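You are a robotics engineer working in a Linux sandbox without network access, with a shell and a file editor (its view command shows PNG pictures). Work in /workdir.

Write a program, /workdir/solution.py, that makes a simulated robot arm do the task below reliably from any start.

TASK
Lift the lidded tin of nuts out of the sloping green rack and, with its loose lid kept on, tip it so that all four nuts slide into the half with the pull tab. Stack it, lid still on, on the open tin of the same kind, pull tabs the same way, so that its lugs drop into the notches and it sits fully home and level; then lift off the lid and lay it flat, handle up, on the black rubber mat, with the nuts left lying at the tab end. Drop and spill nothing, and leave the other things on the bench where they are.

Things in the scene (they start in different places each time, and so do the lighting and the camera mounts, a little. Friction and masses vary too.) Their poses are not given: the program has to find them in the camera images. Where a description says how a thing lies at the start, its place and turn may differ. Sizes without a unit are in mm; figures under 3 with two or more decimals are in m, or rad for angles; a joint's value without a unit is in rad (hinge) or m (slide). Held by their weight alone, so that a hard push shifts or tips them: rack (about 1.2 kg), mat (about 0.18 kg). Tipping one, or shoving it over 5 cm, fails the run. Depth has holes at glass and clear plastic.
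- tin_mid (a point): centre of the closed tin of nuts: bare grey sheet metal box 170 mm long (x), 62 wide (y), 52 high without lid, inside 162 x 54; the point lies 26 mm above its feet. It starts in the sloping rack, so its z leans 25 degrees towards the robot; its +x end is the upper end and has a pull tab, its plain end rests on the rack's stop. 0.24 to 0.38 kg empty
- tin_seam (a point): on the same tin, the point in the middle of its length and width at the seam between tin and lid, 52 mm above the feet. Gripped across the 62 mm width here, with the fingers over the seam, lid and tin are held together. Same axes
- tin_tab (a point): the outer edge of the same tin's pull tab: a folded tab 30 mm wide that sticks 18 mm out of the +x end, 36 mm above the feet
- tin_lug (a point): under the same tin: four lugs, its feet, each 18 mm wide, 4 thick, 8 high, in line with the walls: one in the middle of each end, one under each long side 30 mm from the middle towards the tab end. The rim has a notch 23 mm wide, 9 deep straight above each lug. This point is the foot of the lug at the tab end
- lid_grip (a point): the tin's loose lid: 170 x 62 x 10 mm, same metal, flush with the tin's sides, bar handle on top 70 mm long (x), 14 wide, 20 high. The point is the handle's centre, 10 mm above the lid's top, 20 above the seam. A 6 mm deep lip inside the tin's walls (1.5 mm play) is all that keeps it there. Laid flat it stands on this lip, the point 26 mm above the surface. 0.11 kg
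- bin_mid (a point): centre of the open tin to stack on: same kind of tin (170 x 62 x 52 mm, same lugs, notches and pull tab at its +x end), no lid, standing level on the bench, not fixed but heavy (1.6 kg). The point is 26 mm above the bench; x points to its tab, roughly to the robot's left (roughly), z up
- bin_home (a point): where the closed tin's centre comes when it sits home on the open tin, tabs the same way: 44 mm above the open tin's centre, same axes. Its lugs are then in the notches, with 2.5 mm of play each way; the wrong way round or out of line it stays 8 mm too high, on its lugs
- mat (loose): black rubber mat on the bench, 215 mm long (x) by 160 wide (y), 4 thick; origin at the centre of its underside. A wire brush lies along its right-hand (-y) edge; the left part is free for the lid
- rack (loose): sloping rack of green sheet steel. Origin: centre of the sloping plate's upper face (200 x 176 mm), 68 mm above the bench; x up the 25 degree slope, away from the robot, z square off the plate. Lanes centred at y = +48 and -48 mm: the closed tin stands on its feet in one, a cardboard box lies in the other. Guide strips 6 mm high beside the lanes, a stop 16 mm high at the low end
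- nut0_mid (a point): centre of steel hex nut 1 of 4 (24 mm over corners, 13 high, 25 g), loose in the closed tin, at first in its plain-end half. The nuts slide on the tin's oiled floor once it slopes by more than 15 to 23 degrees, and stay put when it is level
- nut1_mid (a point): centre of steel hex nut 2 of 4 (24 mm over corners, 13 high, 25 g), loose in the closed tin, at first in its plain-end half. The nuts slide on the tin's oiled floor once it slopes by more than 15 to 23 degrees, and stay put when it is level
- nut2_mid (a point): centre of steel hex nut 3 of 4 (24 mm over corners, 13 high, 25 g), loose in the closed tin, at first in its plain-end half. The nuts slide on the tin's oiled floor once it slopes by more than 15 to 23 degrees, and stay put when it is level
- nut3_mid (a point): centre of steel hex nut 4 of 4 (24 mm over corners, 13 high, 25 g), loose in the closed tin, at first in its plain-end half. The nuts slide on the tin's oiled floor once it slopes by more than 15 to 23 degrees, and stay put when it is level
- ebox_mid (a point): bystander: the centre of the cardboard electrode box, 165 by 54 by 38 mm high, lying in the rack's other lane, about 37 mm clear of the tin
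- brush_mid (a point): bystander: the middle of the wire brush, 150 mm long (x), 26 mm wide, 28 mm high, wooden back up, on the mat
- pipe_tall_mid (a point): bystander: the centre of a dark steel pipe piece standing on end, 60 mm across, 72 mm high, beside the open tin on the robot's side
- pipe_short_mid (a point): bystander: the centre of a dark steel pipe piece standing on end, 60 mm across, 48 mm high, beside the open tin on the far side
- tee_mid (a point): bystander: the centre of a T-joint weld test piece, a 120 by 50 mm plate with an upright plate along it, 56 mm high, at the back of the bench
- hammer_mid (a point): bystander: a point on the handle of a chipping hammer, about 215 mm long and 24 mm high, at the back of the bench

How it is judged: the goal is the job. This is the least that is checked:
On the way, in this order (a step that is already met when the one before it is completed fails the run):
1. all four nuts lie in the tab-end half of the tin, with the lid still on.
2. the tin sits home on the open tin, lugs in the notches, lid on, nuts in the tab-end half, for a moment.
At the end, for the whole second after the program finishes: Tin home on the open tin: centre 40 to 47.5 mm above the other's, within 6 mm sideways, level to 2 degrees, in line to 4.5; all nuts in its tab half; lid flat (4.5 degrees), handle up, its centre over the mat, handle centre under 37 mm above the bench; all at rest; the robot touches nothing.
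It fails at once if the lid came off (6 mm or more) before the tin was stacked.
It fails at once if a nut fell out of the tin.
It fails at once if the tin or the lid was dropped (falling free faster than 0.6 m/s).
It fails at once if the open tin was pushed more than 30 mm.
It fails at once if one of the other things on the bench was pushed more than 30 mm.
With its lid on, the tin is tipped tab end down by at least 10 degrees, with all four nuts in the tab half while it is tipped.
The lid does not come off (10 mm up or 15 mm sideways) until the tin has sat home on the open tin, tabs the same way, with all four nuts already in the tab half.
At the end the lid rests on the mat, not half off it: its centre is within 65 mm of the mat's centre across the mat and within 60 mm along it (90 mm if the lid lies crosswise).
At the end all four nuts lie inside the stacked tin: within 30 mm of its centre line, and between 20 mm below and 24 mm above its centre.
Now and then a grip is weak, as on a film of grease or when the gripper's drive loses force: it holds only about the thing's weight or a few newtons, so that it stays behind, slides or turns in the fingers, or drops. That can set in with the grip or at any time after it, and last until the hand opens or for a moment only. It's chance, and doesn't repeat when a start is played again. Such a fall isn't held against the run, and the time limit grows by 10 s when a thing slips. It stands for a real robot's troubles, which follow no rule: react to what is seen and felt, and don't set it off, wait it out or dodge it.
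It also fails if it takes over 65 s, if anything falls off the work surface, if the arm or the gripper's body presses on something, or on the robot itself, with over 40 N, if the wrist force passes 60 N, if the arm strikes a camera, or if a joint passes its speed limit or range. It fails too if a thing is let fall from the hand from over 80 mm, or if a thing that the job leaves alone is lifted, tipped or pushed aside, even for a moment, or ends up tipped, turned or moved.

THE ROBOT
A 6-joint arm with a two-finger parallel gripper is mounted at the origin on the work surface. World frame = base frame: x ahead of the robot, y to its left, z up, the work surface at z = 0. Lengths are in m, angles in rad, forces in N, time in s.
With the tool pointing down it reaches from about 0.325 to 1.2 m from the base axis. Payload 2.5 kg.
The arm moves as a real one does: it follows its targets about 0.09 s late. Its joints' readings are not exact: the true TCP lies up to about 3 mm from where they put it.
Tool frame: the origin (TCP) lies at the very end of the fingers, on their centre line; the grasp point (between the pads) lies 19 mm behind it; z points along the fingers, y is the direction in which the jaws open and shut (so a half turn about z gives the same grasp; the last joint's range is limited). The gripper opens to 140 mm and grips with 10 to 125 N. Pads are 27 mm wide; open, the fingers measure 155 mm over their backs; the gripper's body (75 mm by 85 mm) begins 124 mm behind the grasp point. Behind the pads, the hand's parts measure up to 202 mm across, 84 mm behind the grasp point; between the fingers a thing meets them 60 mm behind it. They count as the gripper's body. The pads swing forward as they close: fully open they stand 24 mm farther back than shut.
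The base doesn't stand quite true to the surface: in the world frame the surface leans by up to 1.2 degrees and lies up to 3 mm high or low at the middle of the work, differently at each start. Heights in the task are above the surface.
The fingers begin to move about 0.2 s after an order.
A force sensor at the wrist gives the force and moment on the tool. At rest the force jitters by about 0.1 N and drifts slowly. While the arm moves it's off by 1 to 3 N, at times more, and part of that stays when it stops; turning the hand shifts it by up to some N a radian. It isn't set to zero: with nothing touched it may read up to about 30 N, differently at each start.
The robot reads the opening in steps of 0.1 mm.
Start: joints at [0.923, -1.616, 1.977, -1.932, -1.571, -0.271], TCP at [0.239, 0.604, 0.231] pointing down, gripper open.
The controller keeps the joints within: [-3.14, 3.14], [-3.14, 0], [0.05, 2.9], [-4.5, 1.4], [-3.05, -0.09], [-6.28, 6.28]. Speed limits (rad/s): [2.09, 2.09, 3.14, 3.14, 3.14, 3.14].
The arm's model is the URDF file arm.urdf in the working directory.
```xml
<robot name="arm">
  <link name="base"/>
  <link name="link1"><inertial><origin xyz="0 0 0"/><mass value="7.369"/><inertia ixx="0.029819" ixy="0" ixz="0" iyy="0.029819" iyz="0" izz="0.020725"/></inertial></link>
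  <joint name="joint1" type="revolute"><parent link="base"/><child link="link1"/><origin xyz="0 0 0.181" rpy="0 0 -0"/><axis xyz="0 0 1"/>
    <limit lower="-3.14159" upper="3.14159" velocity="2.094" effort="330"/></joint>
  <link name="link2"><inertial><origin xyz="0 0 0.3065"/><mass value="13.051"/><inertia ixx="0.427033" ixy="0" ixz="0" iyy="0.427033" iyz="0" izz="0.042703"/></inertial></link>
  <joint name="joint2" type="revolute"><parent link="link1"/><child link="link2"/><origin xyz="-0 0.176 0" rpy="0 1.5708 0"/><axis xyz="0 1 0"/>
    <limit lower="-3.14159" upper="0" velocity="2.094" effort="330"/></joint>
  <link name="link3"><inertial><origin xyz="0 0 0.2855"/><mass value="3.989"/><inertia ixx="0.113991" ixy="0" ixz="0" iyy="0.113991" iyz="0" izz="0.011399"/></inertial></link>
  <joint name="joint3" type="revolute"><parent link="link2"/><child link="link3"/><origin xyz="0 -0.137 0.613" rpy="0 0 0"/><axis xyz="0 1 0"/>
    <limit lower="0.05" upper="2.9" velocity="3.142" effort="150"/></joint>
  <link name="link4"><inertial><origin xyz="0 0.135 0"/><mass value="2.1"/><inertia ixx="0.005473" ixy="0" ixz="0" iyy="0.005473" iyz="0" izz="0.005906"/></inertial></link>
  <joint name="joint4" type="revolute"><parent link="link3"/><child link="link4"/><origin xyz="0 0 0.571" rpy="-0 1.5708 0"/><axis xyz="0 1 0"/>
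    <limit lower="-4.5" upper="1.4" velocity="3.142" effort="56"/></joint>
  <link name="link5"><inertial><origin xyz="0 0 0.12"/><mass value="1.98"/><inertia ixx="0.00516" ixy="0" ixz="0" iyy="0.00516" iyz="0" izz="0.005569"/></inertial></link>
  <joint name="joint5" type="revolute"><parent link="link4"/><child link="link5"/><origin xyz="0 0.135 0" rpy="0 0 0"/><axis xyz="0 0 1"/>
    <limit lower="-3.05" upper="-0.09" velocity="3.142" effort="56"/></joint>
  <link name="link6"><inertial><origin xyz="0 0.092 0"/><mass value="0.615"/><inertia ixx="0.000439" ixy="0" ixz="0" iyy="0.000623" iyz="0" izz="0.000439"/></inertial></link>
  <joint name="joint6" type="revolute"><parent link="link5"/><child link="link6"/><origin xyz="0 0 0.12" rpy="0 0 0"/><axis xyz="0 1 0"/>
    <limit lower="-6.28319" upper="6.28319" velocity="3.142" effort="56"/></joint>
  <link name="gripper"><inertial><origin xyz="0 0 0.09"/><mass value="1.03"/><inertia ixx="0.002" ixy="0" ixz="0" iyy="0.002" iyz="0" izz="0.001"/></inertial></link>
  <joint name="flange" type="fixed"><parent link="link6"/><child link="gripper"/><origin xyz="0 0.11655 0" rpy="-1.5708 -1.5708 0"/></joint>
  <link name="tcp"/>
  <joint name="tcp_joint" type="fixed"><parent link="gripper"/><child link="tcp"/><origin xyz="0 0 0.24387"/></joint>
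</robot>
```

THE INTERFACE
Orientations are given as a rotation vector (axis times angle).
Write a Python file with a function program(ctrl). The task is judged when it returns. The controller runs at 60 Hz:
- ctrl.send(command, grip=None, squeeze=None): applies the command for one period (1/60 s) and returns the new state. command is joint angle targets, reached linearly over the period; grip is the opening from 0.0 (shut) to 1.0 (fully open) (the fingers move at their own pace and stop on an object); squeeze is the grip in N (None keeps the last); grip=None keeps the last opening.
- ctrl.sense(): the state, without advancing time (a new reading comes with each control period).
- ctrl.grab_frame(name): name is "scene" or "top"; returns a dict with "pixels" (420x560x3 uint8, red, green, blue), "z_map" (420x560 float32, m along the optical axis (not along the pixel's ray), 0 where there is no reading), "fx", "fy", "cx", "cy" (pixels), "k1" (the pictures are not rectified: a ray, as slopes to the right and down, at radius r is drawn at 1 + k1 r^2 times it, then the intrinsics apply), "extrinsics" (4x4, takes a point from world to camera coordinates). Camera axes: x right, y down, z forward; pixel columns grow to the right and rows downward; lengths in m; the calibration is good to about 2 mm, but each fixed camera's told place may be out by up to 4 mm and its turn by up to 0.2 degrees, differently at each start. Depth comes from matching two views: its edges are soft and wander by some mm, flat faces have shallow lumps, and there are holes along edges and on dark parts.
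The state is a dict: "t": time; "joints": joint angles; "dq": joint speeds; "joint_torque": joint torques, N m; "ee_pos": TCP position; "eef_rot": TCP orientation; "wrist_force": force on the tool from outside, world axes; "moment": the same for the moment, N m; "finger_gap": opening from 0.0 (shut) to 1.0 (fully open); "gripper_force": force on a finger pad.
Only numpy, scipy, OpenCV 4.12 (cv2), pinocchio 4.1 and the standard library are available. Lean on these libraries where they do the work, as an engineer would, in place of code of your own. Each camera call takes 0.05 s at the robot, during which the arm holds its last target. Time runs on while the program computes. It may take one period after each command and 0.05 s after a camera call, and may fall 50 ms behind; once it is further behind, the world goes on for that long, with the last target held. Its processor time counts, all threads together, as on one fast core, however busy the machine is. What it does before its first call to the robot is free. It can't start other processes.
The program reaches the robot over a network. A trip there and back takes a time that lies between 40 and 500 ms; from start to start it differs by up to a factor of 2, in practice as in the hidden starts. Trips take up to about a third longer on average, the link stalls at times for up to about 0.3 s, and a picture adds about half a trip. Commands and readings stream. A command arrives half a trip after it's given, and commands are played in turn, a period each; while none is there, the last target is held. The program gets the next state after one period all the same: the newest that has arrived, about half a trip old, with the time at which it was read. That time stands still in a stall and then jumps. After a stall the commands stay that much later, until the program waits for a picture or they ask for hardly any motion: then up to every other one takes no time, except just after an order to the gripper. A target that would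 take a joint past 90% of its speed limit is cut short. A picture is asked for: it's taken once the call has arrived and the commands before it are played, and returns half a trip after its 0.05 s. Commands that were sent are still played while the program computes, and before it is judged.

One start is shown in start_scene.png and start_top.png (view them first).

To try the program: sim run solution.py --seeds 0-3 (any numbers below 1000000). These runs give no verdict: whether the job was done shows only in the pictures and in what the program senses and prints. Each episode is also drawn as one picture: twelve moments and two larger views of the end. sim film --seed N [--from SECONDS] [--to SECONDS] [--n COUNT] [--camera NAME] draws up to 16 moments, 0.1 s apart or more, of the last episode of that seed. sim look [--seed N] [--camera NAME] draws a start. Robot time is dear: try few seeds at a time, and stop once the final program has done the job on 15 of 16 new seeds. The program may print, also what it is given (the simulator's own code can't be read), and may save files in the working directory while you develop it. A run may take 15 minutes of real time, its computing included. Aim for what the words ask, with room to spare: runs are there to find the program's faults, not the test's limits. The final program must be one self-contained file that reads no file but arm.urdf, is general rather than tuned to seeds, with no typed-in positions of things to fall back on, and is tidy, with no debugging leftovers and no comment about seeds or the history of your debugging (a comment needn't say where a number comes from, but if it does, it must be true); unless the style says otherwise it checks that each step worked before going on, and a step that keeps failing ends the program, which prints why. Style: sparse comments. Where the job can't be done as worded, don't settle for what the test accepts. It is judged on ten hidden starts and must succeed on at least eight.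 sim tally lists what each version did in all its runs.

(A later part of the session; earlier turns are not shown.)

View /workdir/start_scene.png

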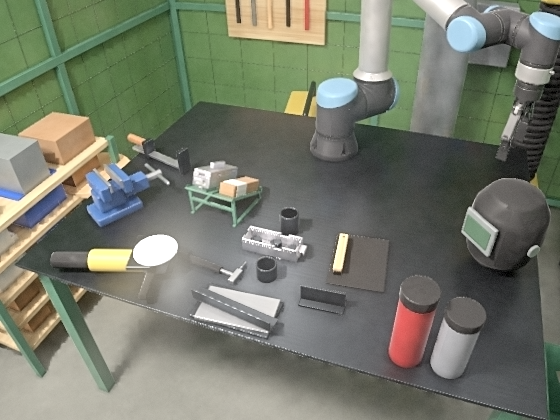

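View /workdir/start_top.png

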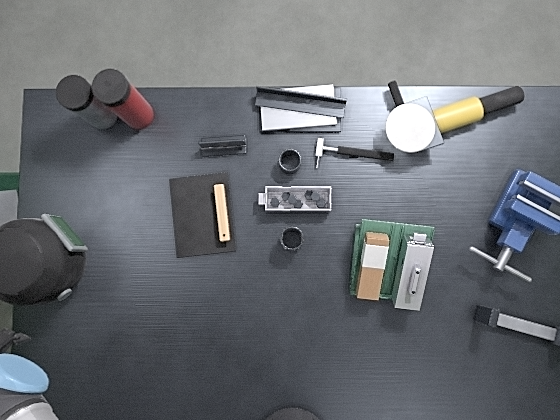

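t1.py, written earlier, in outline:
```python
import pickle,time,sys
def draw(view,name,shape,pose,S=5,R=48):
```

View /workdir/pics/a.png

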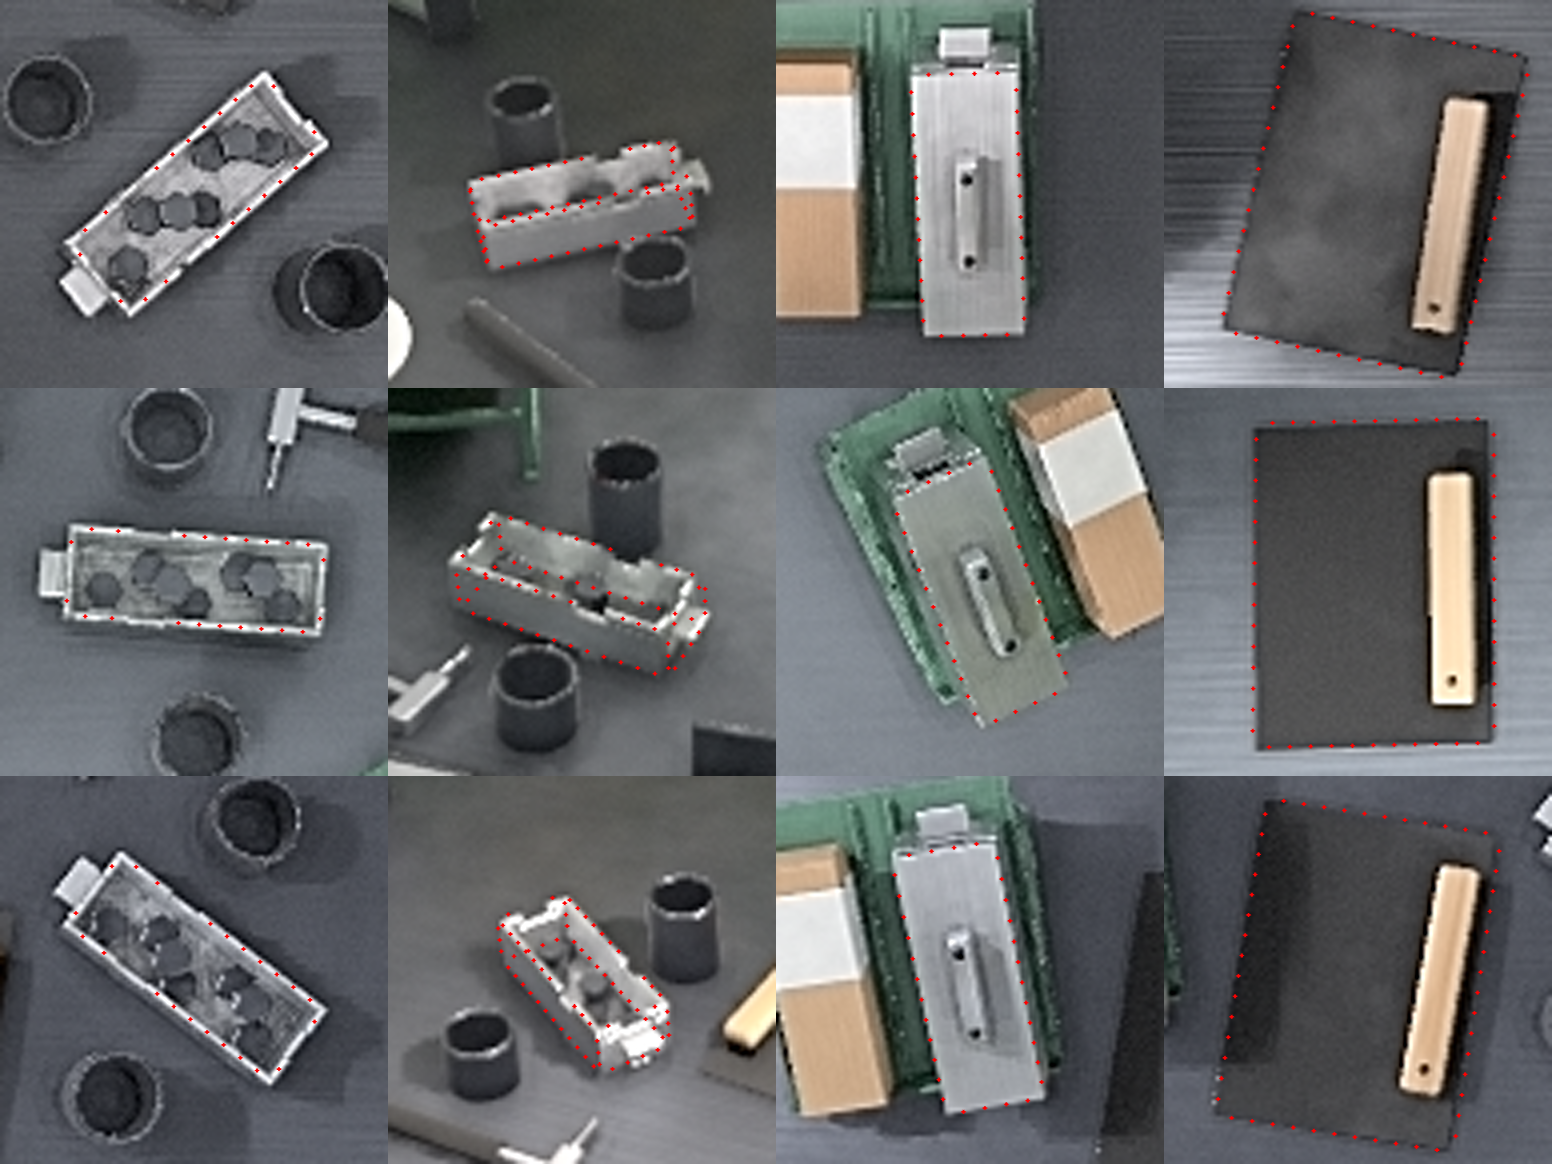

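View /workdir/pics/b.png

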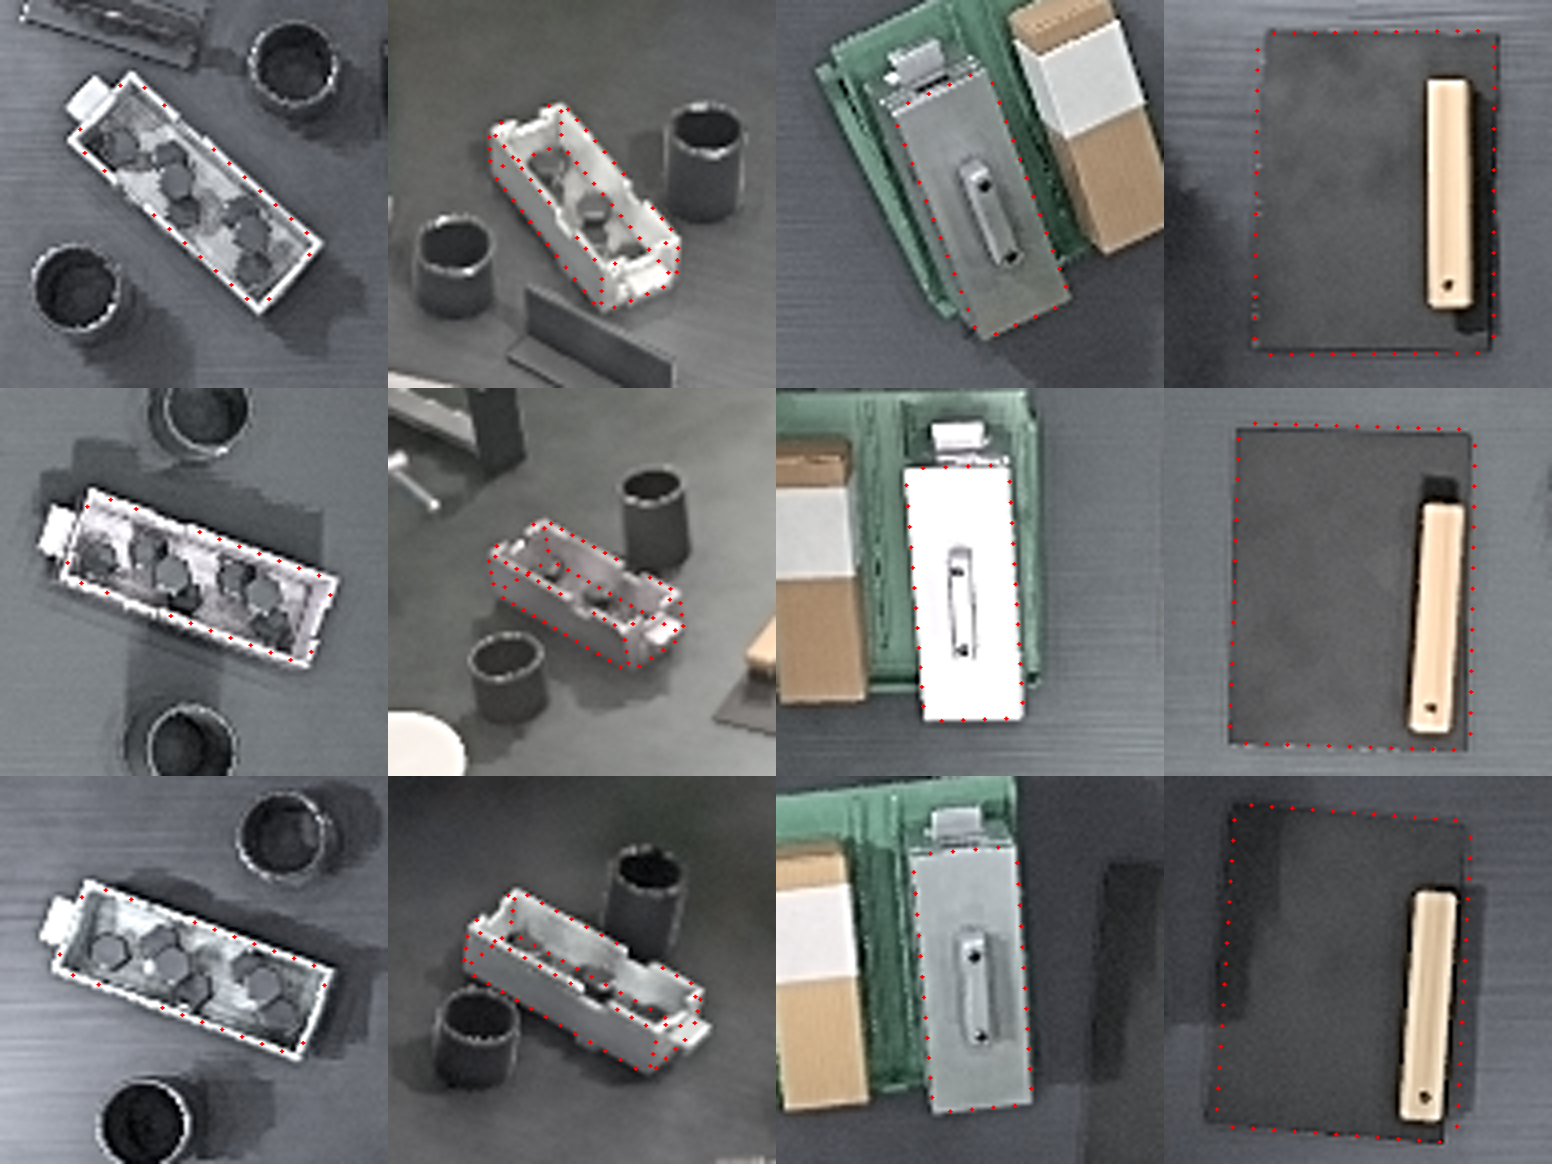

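```bash
cd /workdir; cat > arm0.py <<'E'
DT = 1 / 60
STROKE = 0.140
class Arm:
    def __init__(self, ctrl, model, bench):
        self.ctrl, self.model, self.data = ctrl, model, model.createData()
        self.tcp = model.getFrameId("tcp")
        self.base = inv(bench)
        self.state = ctrl.sense()
        self.q = np.array(self.state["joints"])
        self.log=[]; self.tag=""
    def fk(self, q):
        pin.framesForwardKinematics(self.model, self.data, q)
        return self.base @ self.data.oMf[self.tcp].homogeneous
    def ik(self, pose, q):
        for _ in range(40):
            e = inv(self.fk(q)) @ pose
            e = np.r_[e[:3, 3], pin.log3(e[:3, :3])]
            if abs(e).max() < 1e-6: return q
            J = pin.computeFrameJacobian(self.model, self.data, q, self.tcp)
            dq = np.linalg.solve(J.T @ J + 1e-6 * np.eye(6), J.T @ e)
            q = q + dq * min(1, 0.3 / abs(dq).max())
        raise Failure("ik")
    def send(self,q,grip=None,squeeze=None):
        self.q=q; self.state=self.ctrl.send(q,grip,squeeze); self.log.append((self.tag,self.fk(q),self.fk(self.state["joints"]),self.state))
    def wait(self,s,**k):
        for _ in range(round(s/DT)): self.send(self.q,**k)
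    def joint(self,q1,T):
        q0=self.q; n=round(T/DT)
        for u in np.arange(1,n+1)/n: self.send(q0+(q1-q0)*u**3*(10-15*u+6*u*u))
    def move(self,B,T):
        A=self.fk(self.q); w=pin.log3(A[:3,:3].T@B[:3,:3]); n=round(T/DT)
        for u in np.arange(1,n+1)/n:
            s=u**3*(10-15*u+6*u*u); P=A@turn(*w*s); P[:3,3]+=s*(B[:3,3]-A[:3,3]); self.send(self.ik(P,self.q))
    def force(self,s=.15):
        F=[]
        for _ in range(round(s/DT)): self.send(self.q); F.append(self.state["wrist_force"])
        return np.mean(F,0)
    def creep(self,d,dist,v,lim):
        f0=self.force(); A=self.fk(self.q); s=0
        while s<dist:
            s+=v*DT; self.send(self.ik(shift(*d*s)@A,self.q))
            if -(self.state["wrist_force"]-f0)@d>lim: return self.fk(self.state["joints"])
        return None
E
cat > ex1.py <<'E'
import pickle,glob
exec(open("head.py").read()+open("vision.py").read()+open("arm0.py").read())
def d(T): return np.r_[T[:3,3]*1e3,np.degrees(Rotation.from_matrix(T[:3,:3]).as_euler('xyz'))].round(1)
np.set_printoptions(suppress=True,linewidth=200)
def program(ctrl):
    model=pin.buildModelFromUrdf("arm.urdf"); shots={}
    def grab(tag,n=2):
        shots[tag]=({c:[ctrl.grab_frame(c) for _ in range(n)] for c in("top","scene")},ctrl.sense()); return shots[tag][0]
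    fr=grab("start",3); top=View(fr["top"]); B=bench_frame(top); top.pose=inv(B)@top.pose; tp=top.pose
    v,b,sup=find_open_tin(top); v,r=find_rack(top); v2,T=find_lid(top,RACK_SLOPE,.119,np.radians(np.arange(-60,61,5)),r,.12)
    T,sup=fit(CLOSED_TIN,T,{"top":top},(.01,.01,.01,.005,.005,.1),rough=.012)
    T=level(T,T[2,3])@turn(y=-RACK_SLOPE); T,sup=fit(CLOSED_TIN,T,{"top":top},(.01,.01,.01,.005,.005,.1))
    print(d(b),d(T))
    a=Arm(ctrl,model,B)
    try:
        G=shift(z=SEAM-.005)@turn(x=np.pi)@shift(z=.022)
        a.tag="go"; a.send(a.q,grip=.095/STROKE,squeeze=60)
        a.move(shift(z=.1)@a.fk(a.q),.7)
        a.joint(a.ik(T@shift(z=.12)@G,a.q),2.2)
        a.tag="down";a.move(T@G,1.3); a.wait(.5)
        a.tag="close"
        for g in np.linspace(.095,.05,60): a.send(a.q,grip=g/STROKE)
        a.wait(.6,grip=0)
        a.tag="test"; a.move(T@shift(x=.001,z=.004)@G,.4); a.wait(.6)
        a.tag="lift"; a.move(T@shift(x=.003,z=.04)@G,.7); a.wait(.4)
        L=level(T,.19); a.move(L@G,1.2); a.wait(.4)
        a.tag="carry"; H=level(b,.14); a.move(level(b,.19)@G,2); a.move(H@G,.6); a.wait(.5)
        a.tag="tip"; a.move(H@G@turn(y=-np.radians(33)),1.5); a.wait(.8); grab("tipped",1)
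        a.tag="untip"; a.move(H@G,1.2); a.wait(.6)
        a.tag="see"; fr=grab("hover140")
        H=level(b,.075); a.move(H@G,.8); a.wait(.5); fr=grab("hover75")
        hand=a.fk(a.state["joints"])
        P,sup=fit(CLOSED_TIN,hand@inv(G),{"top":View(fr["top"],tp)},(.008,.008,.008,.003,.01,.003),hand,rough=.012)
        print("held",d(inv(b)@P),sup)
        G2=inv(P)@hand
        a.tag="stack"; a.move(level(b,.06)@G2,.6); a.wait(.3)
        c=a.creep(np.array([0,0,-1.]),.025,.008,5); print("contact",None if c is None else d(inv(b)@c@inv(G2)))
        a.wait(.4); a.move(shift(z=.002)@c,.3); a.wait(.3); grab("down")
        C=a.fk(a.q); a.tag="probe"
        for ax in (0,1):
            for s in(1,-1):
                c=a.creep(s*b[:3,ax],.007,.005,3); print("probe",ax,s,None if c is None else d(inv(b)@c@inv(G2)))
                a.move(C,.3); a.wait(.2)
        a.move(shift(z=-.002)@C,.3)
        a.tag="open"; a.wait(.8,grip=.09/STROKE); a.move(shift(z=.1)@C,.8); a.wait(.3); grab("after")
    finally:
        pickle.dump((a.log,shots,B,b,T,G),open(f"data/ex_{int(b[0,3]*1000)}.pkl","wb"))
E
sim run ex1.py --seeds 0-1; ls data pics
```

```text
seed 0: ran (35.51 s, 0.72 s of it while the program computed)
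  peaks (forces smoothed over 0.04 s; joint_speed as a share of its limit): {'wrist_N': 14.79, 'joint_speed': 0.82}
  printed:
    <string>:166: RuntimeWarning: divide by zero encountered in divide
    <string>:166: RuntimeWarning: invalid value encountered in divide
    [ 554.9 -227.5    0.     0.     0.   130.3] [532.4  81.6  62.5  -0.  -25.    1.1]
    held [ 0.4 -1.8 76.1  0.  -0.1 -0. ] {'top': np.float64(5.0)}
    contact [ 0.2  0.  45.1  0.  -0.  -0. ]
    probe 0 1 [ 3.6  0.1 46.8  0.  -0.  -0. ]
    probe 0 -1 [-1.3  0.1 46.5  0.  -0.1  0. ]
    probe 1 1 [ 0.6  3.3 46.7 -0.  -0.1  0. ]
    probe 1 -1 [ 0.6 -1.6 46.7  0.  -0.1 -0. ]
seed 1: ran (34.93 s, 0.92 s of it while the program computed)
  peaks (forces smoothed over 0.04 s; joint_speed as a share of its limit): {'wrist_N': 14.25, 'joint_speed': 0.9}
  printed:
    <string>:166: RuntimeWarning: divide by zero encountered in divide
    <string>:166: RuntimeWarning: invalid value encountered in divide
    [645.9 -29.7  -0.    0.   -0.   84.8] [ 432.  -195.5   62.5   -0.1  -25.    23.4]
    held [ 5.6  4.9 74.2  0.1 -0.1  0. ] {'top': np.float64(10.0)}
    contact [ 0.1  0.4 44.5  0.1 -0.   0. ]
    probe 0 1 [ 1.   0.9 46.1  0.1  0.  -0. ]
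    probe 0 -1 [-4.2  1.  46.   0.1 -0.   0. ]
    probe 1 1 [ 0.2  2.1 46.2  0.1 -0.  -0. ]
    probe 1 -1 [ 0.2 -2.9 46.   0.1 -0.  -0. ]
seed 0 drawn, picture: /workdir/pics/film_8_0.png
seed 1 drawn, picture: /workdir/pics/film_8_1.png
2 run
data:
ex_554.pkl
ex_645.pkl
s0.pkl
s1.pkl
s2.pkl
s3.pkl
s4.pkl
s5.pkl

pics:
a.png
b.png
c.png
d.png
film_8_0.png
film_8_1.png
```

View /workdir/pics/film_8_1.png

```bash
cd /workdir; cat > plot.py <<'E'
import numpy as np, cv2
def plot(panels,t,tags,fn,W=1900,H=230):
    out=[]
    for name,Y in panels:
        Y=np.array(Y,float).reshape(len(t),-1); im=np.full((H,W,3),255,np.uint8); lo,hi=Y.min(),Y.max()+1e-9
        X=(50+(t-t[0])/(t[-1]-t[0])*(W-60))
        for v in np.linspace(lo,hi,6):
            y=int(H-10-(v-lo)/(hi-lo)*(H-30)); cv2.line(im,(50,y),(W,y),(225,)*3); cv2.putText(im,f"{v:.2f}",(0,y),0,.38,(0,0,0))
        for i in range(len(t)):
            if i==0 or tags[i]!=tags[i-1]: cv2.line(im,(int(X[i]),0),(int(X[i]),H),(170,)*3); cv2.putText(im,f"{tags[i]} {t[i]:.1f}",(int(X[i]),10+10*(i%2)),0,.38,(0,0,0))
        for y,c in zip(Y.T,[(0,0,255),(0,160,0),(255,0,0),(0,0,0)]):
            cv2.polylines(im,[np.c_[X,H-10-(y-lo)/(hi-lo)*(H-30)].astype(np.int32)],False,c)
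        cv2.putText(im,name,(W-150,H-15),0,.5,(0,0,0)); out.append(im)
    cv2.imwrite(fn,np.vstack(out))
E
cat > t2.py <<'E'
from t1 import *
from plot import plot
ims=[]
for n,fn in (("554","a"),("645","b")):
    log,shots,B,b,T,G=pickle.load(open(f"data/ex_{n}.pkl","rb"))
    S=[l[3] for l in log]; t=np.array([s["t"] for s in S]); F=np.array([s["wrist_force"] for s in S]); M=np.array([s["moment"] for s in S])
    Mt=np.array([Rotation.from_rotvec(s["eef_rot"]).inv().apply(s["moment"]-M[0]) for s in S])
    Mt2=np.array([Rotation.from_rotvec(s["eef_rot"]).inv().apply(s["moment"]) for s in S])
    plot([("F",F-F[0]),("M",M-M[0]),("Mtool",Mt2-Mt2[0]),("grip",[(s["gripper_force"],s["finger_gap"]*140) for s in S]),("err",[np.clip(l[1][:3,3]-l[2][:3,3],-.003,.003)*1e3 for l in log])],t,[l[0] for l in log],f"pics/{fn}.png")
    print([ (l[0],round(l[3]["finger_gap"]*140,1),round(l[3]["gripper_force"],1)) for l in log[::60]])
    row=[]
    for tag in("tipped","hover140","hover75","down"):
        fr,s=shots[tag]; hand=inv(B)@shift(*s["ee_pos"])@turn(*s["eef_rot"])
        col=[]
        for c in("top","scene"):
            v=View(fr[c]); v.pose=inv(B)@v.pose; col.append(draw(v,c,CLOSED_TIN,hand@inv(G),4,55))
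        row.append(np.vstack(col))
    ims.append(np.hstack(row))
cv2.imwrite("pics/c.png",np.vstack(ims))
E
python t2.py
```

View /workdir/pics/a.png

View /workdir/pics/b.png

View /workdir/pics/c.png

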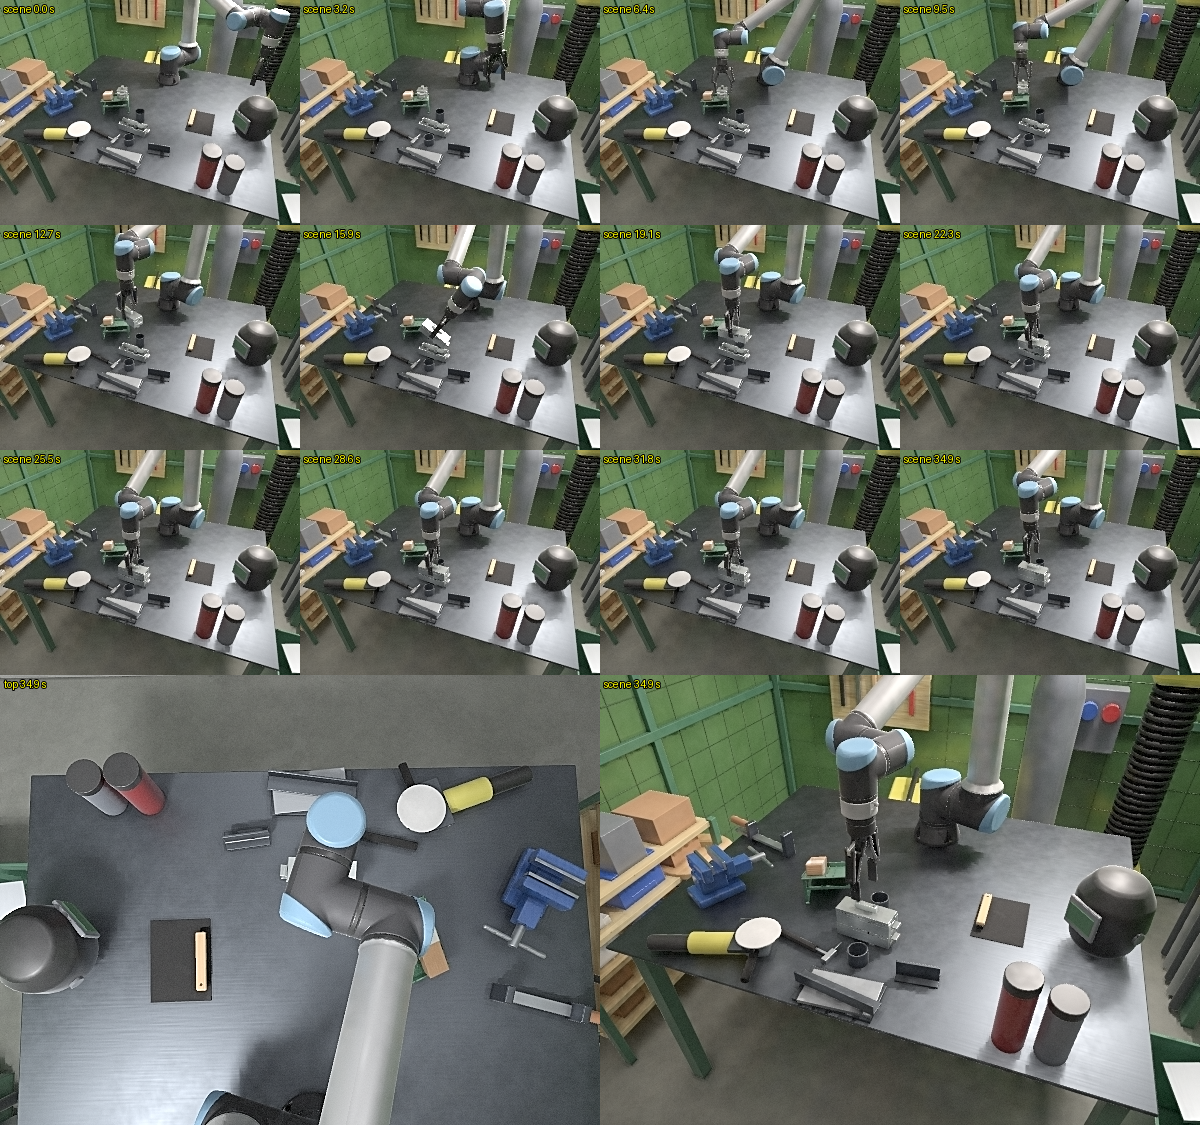

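```text
[('go', 140.0, 0.0), ('go', 95.0, 0.0), ('go', 95.0, 0.0), ('down', 95.0, 0.0), ('down', 95.0, 0.0), ('close', 94.1, 0.0), ('close', 60.5, 59.3), ('test', 60.5, 60.9), ('lift', 60.5, 60.9), ('lift', 60.5, 60.9), ('lift', 60.5, 60.8), ('carry', 60.5, 60.8), ('carry', 60.5, 60.9), ('carry', 60.5, 60.9), ('tip', 60.5, 60.9), ('tip', 60.5, 61.1), ('untip', 60.5, 61.1), ('untip', 60.5, 61.1), ('see', 60.5, 61.1), ('stack', 60.5, 61.1), ('stack', 60.5, 61.1), ('stack', 60.5, 61.1), ('stack', 60.5, 62.7), ('probe', 60.5, 61.1), ('probe', 60.5, 61.1), ('probe', 60.5, 61.1), ('probe', 60.5, 61.1), ('probe', 60.5, 61.2), ('probe', 60.5, 61.3), ('open', 90.0, 0.0), ('open', 90.0, 0.0)]
[('go', 140.0, 0.0), ('go', 95.0, 0.0), ('go', 95.0, 0.0), ('down', 95.0, 0.0), ('down', 95.0, 0.0), ('close', 93.3, 0.0), ('close', 60.5, 58.4), ('test', 60.4, 60.9), ('lift', 60.4, 61.1), ('lift', 60.4, 61.1), ('lift', 60.4, 61.1), ('carry', 60.4, 61.1), ('carry', 60.4, 61.1), ('carry', 60.4, 61.1), ('tip', 60.4, 61.1), ('tip', 60.4, 61.2), ('untip', 60.4, 61.2), ('untip', 60.4, 61.2), ('see', 60.4, 61.2), ('stack', 60.4, 61.2), ('stack', 60.4, 61.2), ('stack', 60.4, 61.2), ('stack', 60.4, 62.2), ('probe', 60.4, 61.2), ('probe', 60.4, 61.2), ('probe', 60.4, 61.2), ('probe', 60.4, 61.3), ('probe', 60.4, 61.3), ('probe', 60.4, 61.4), ('open', 90.0, 0.0), ('open', 90.0, 0.0)]
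```

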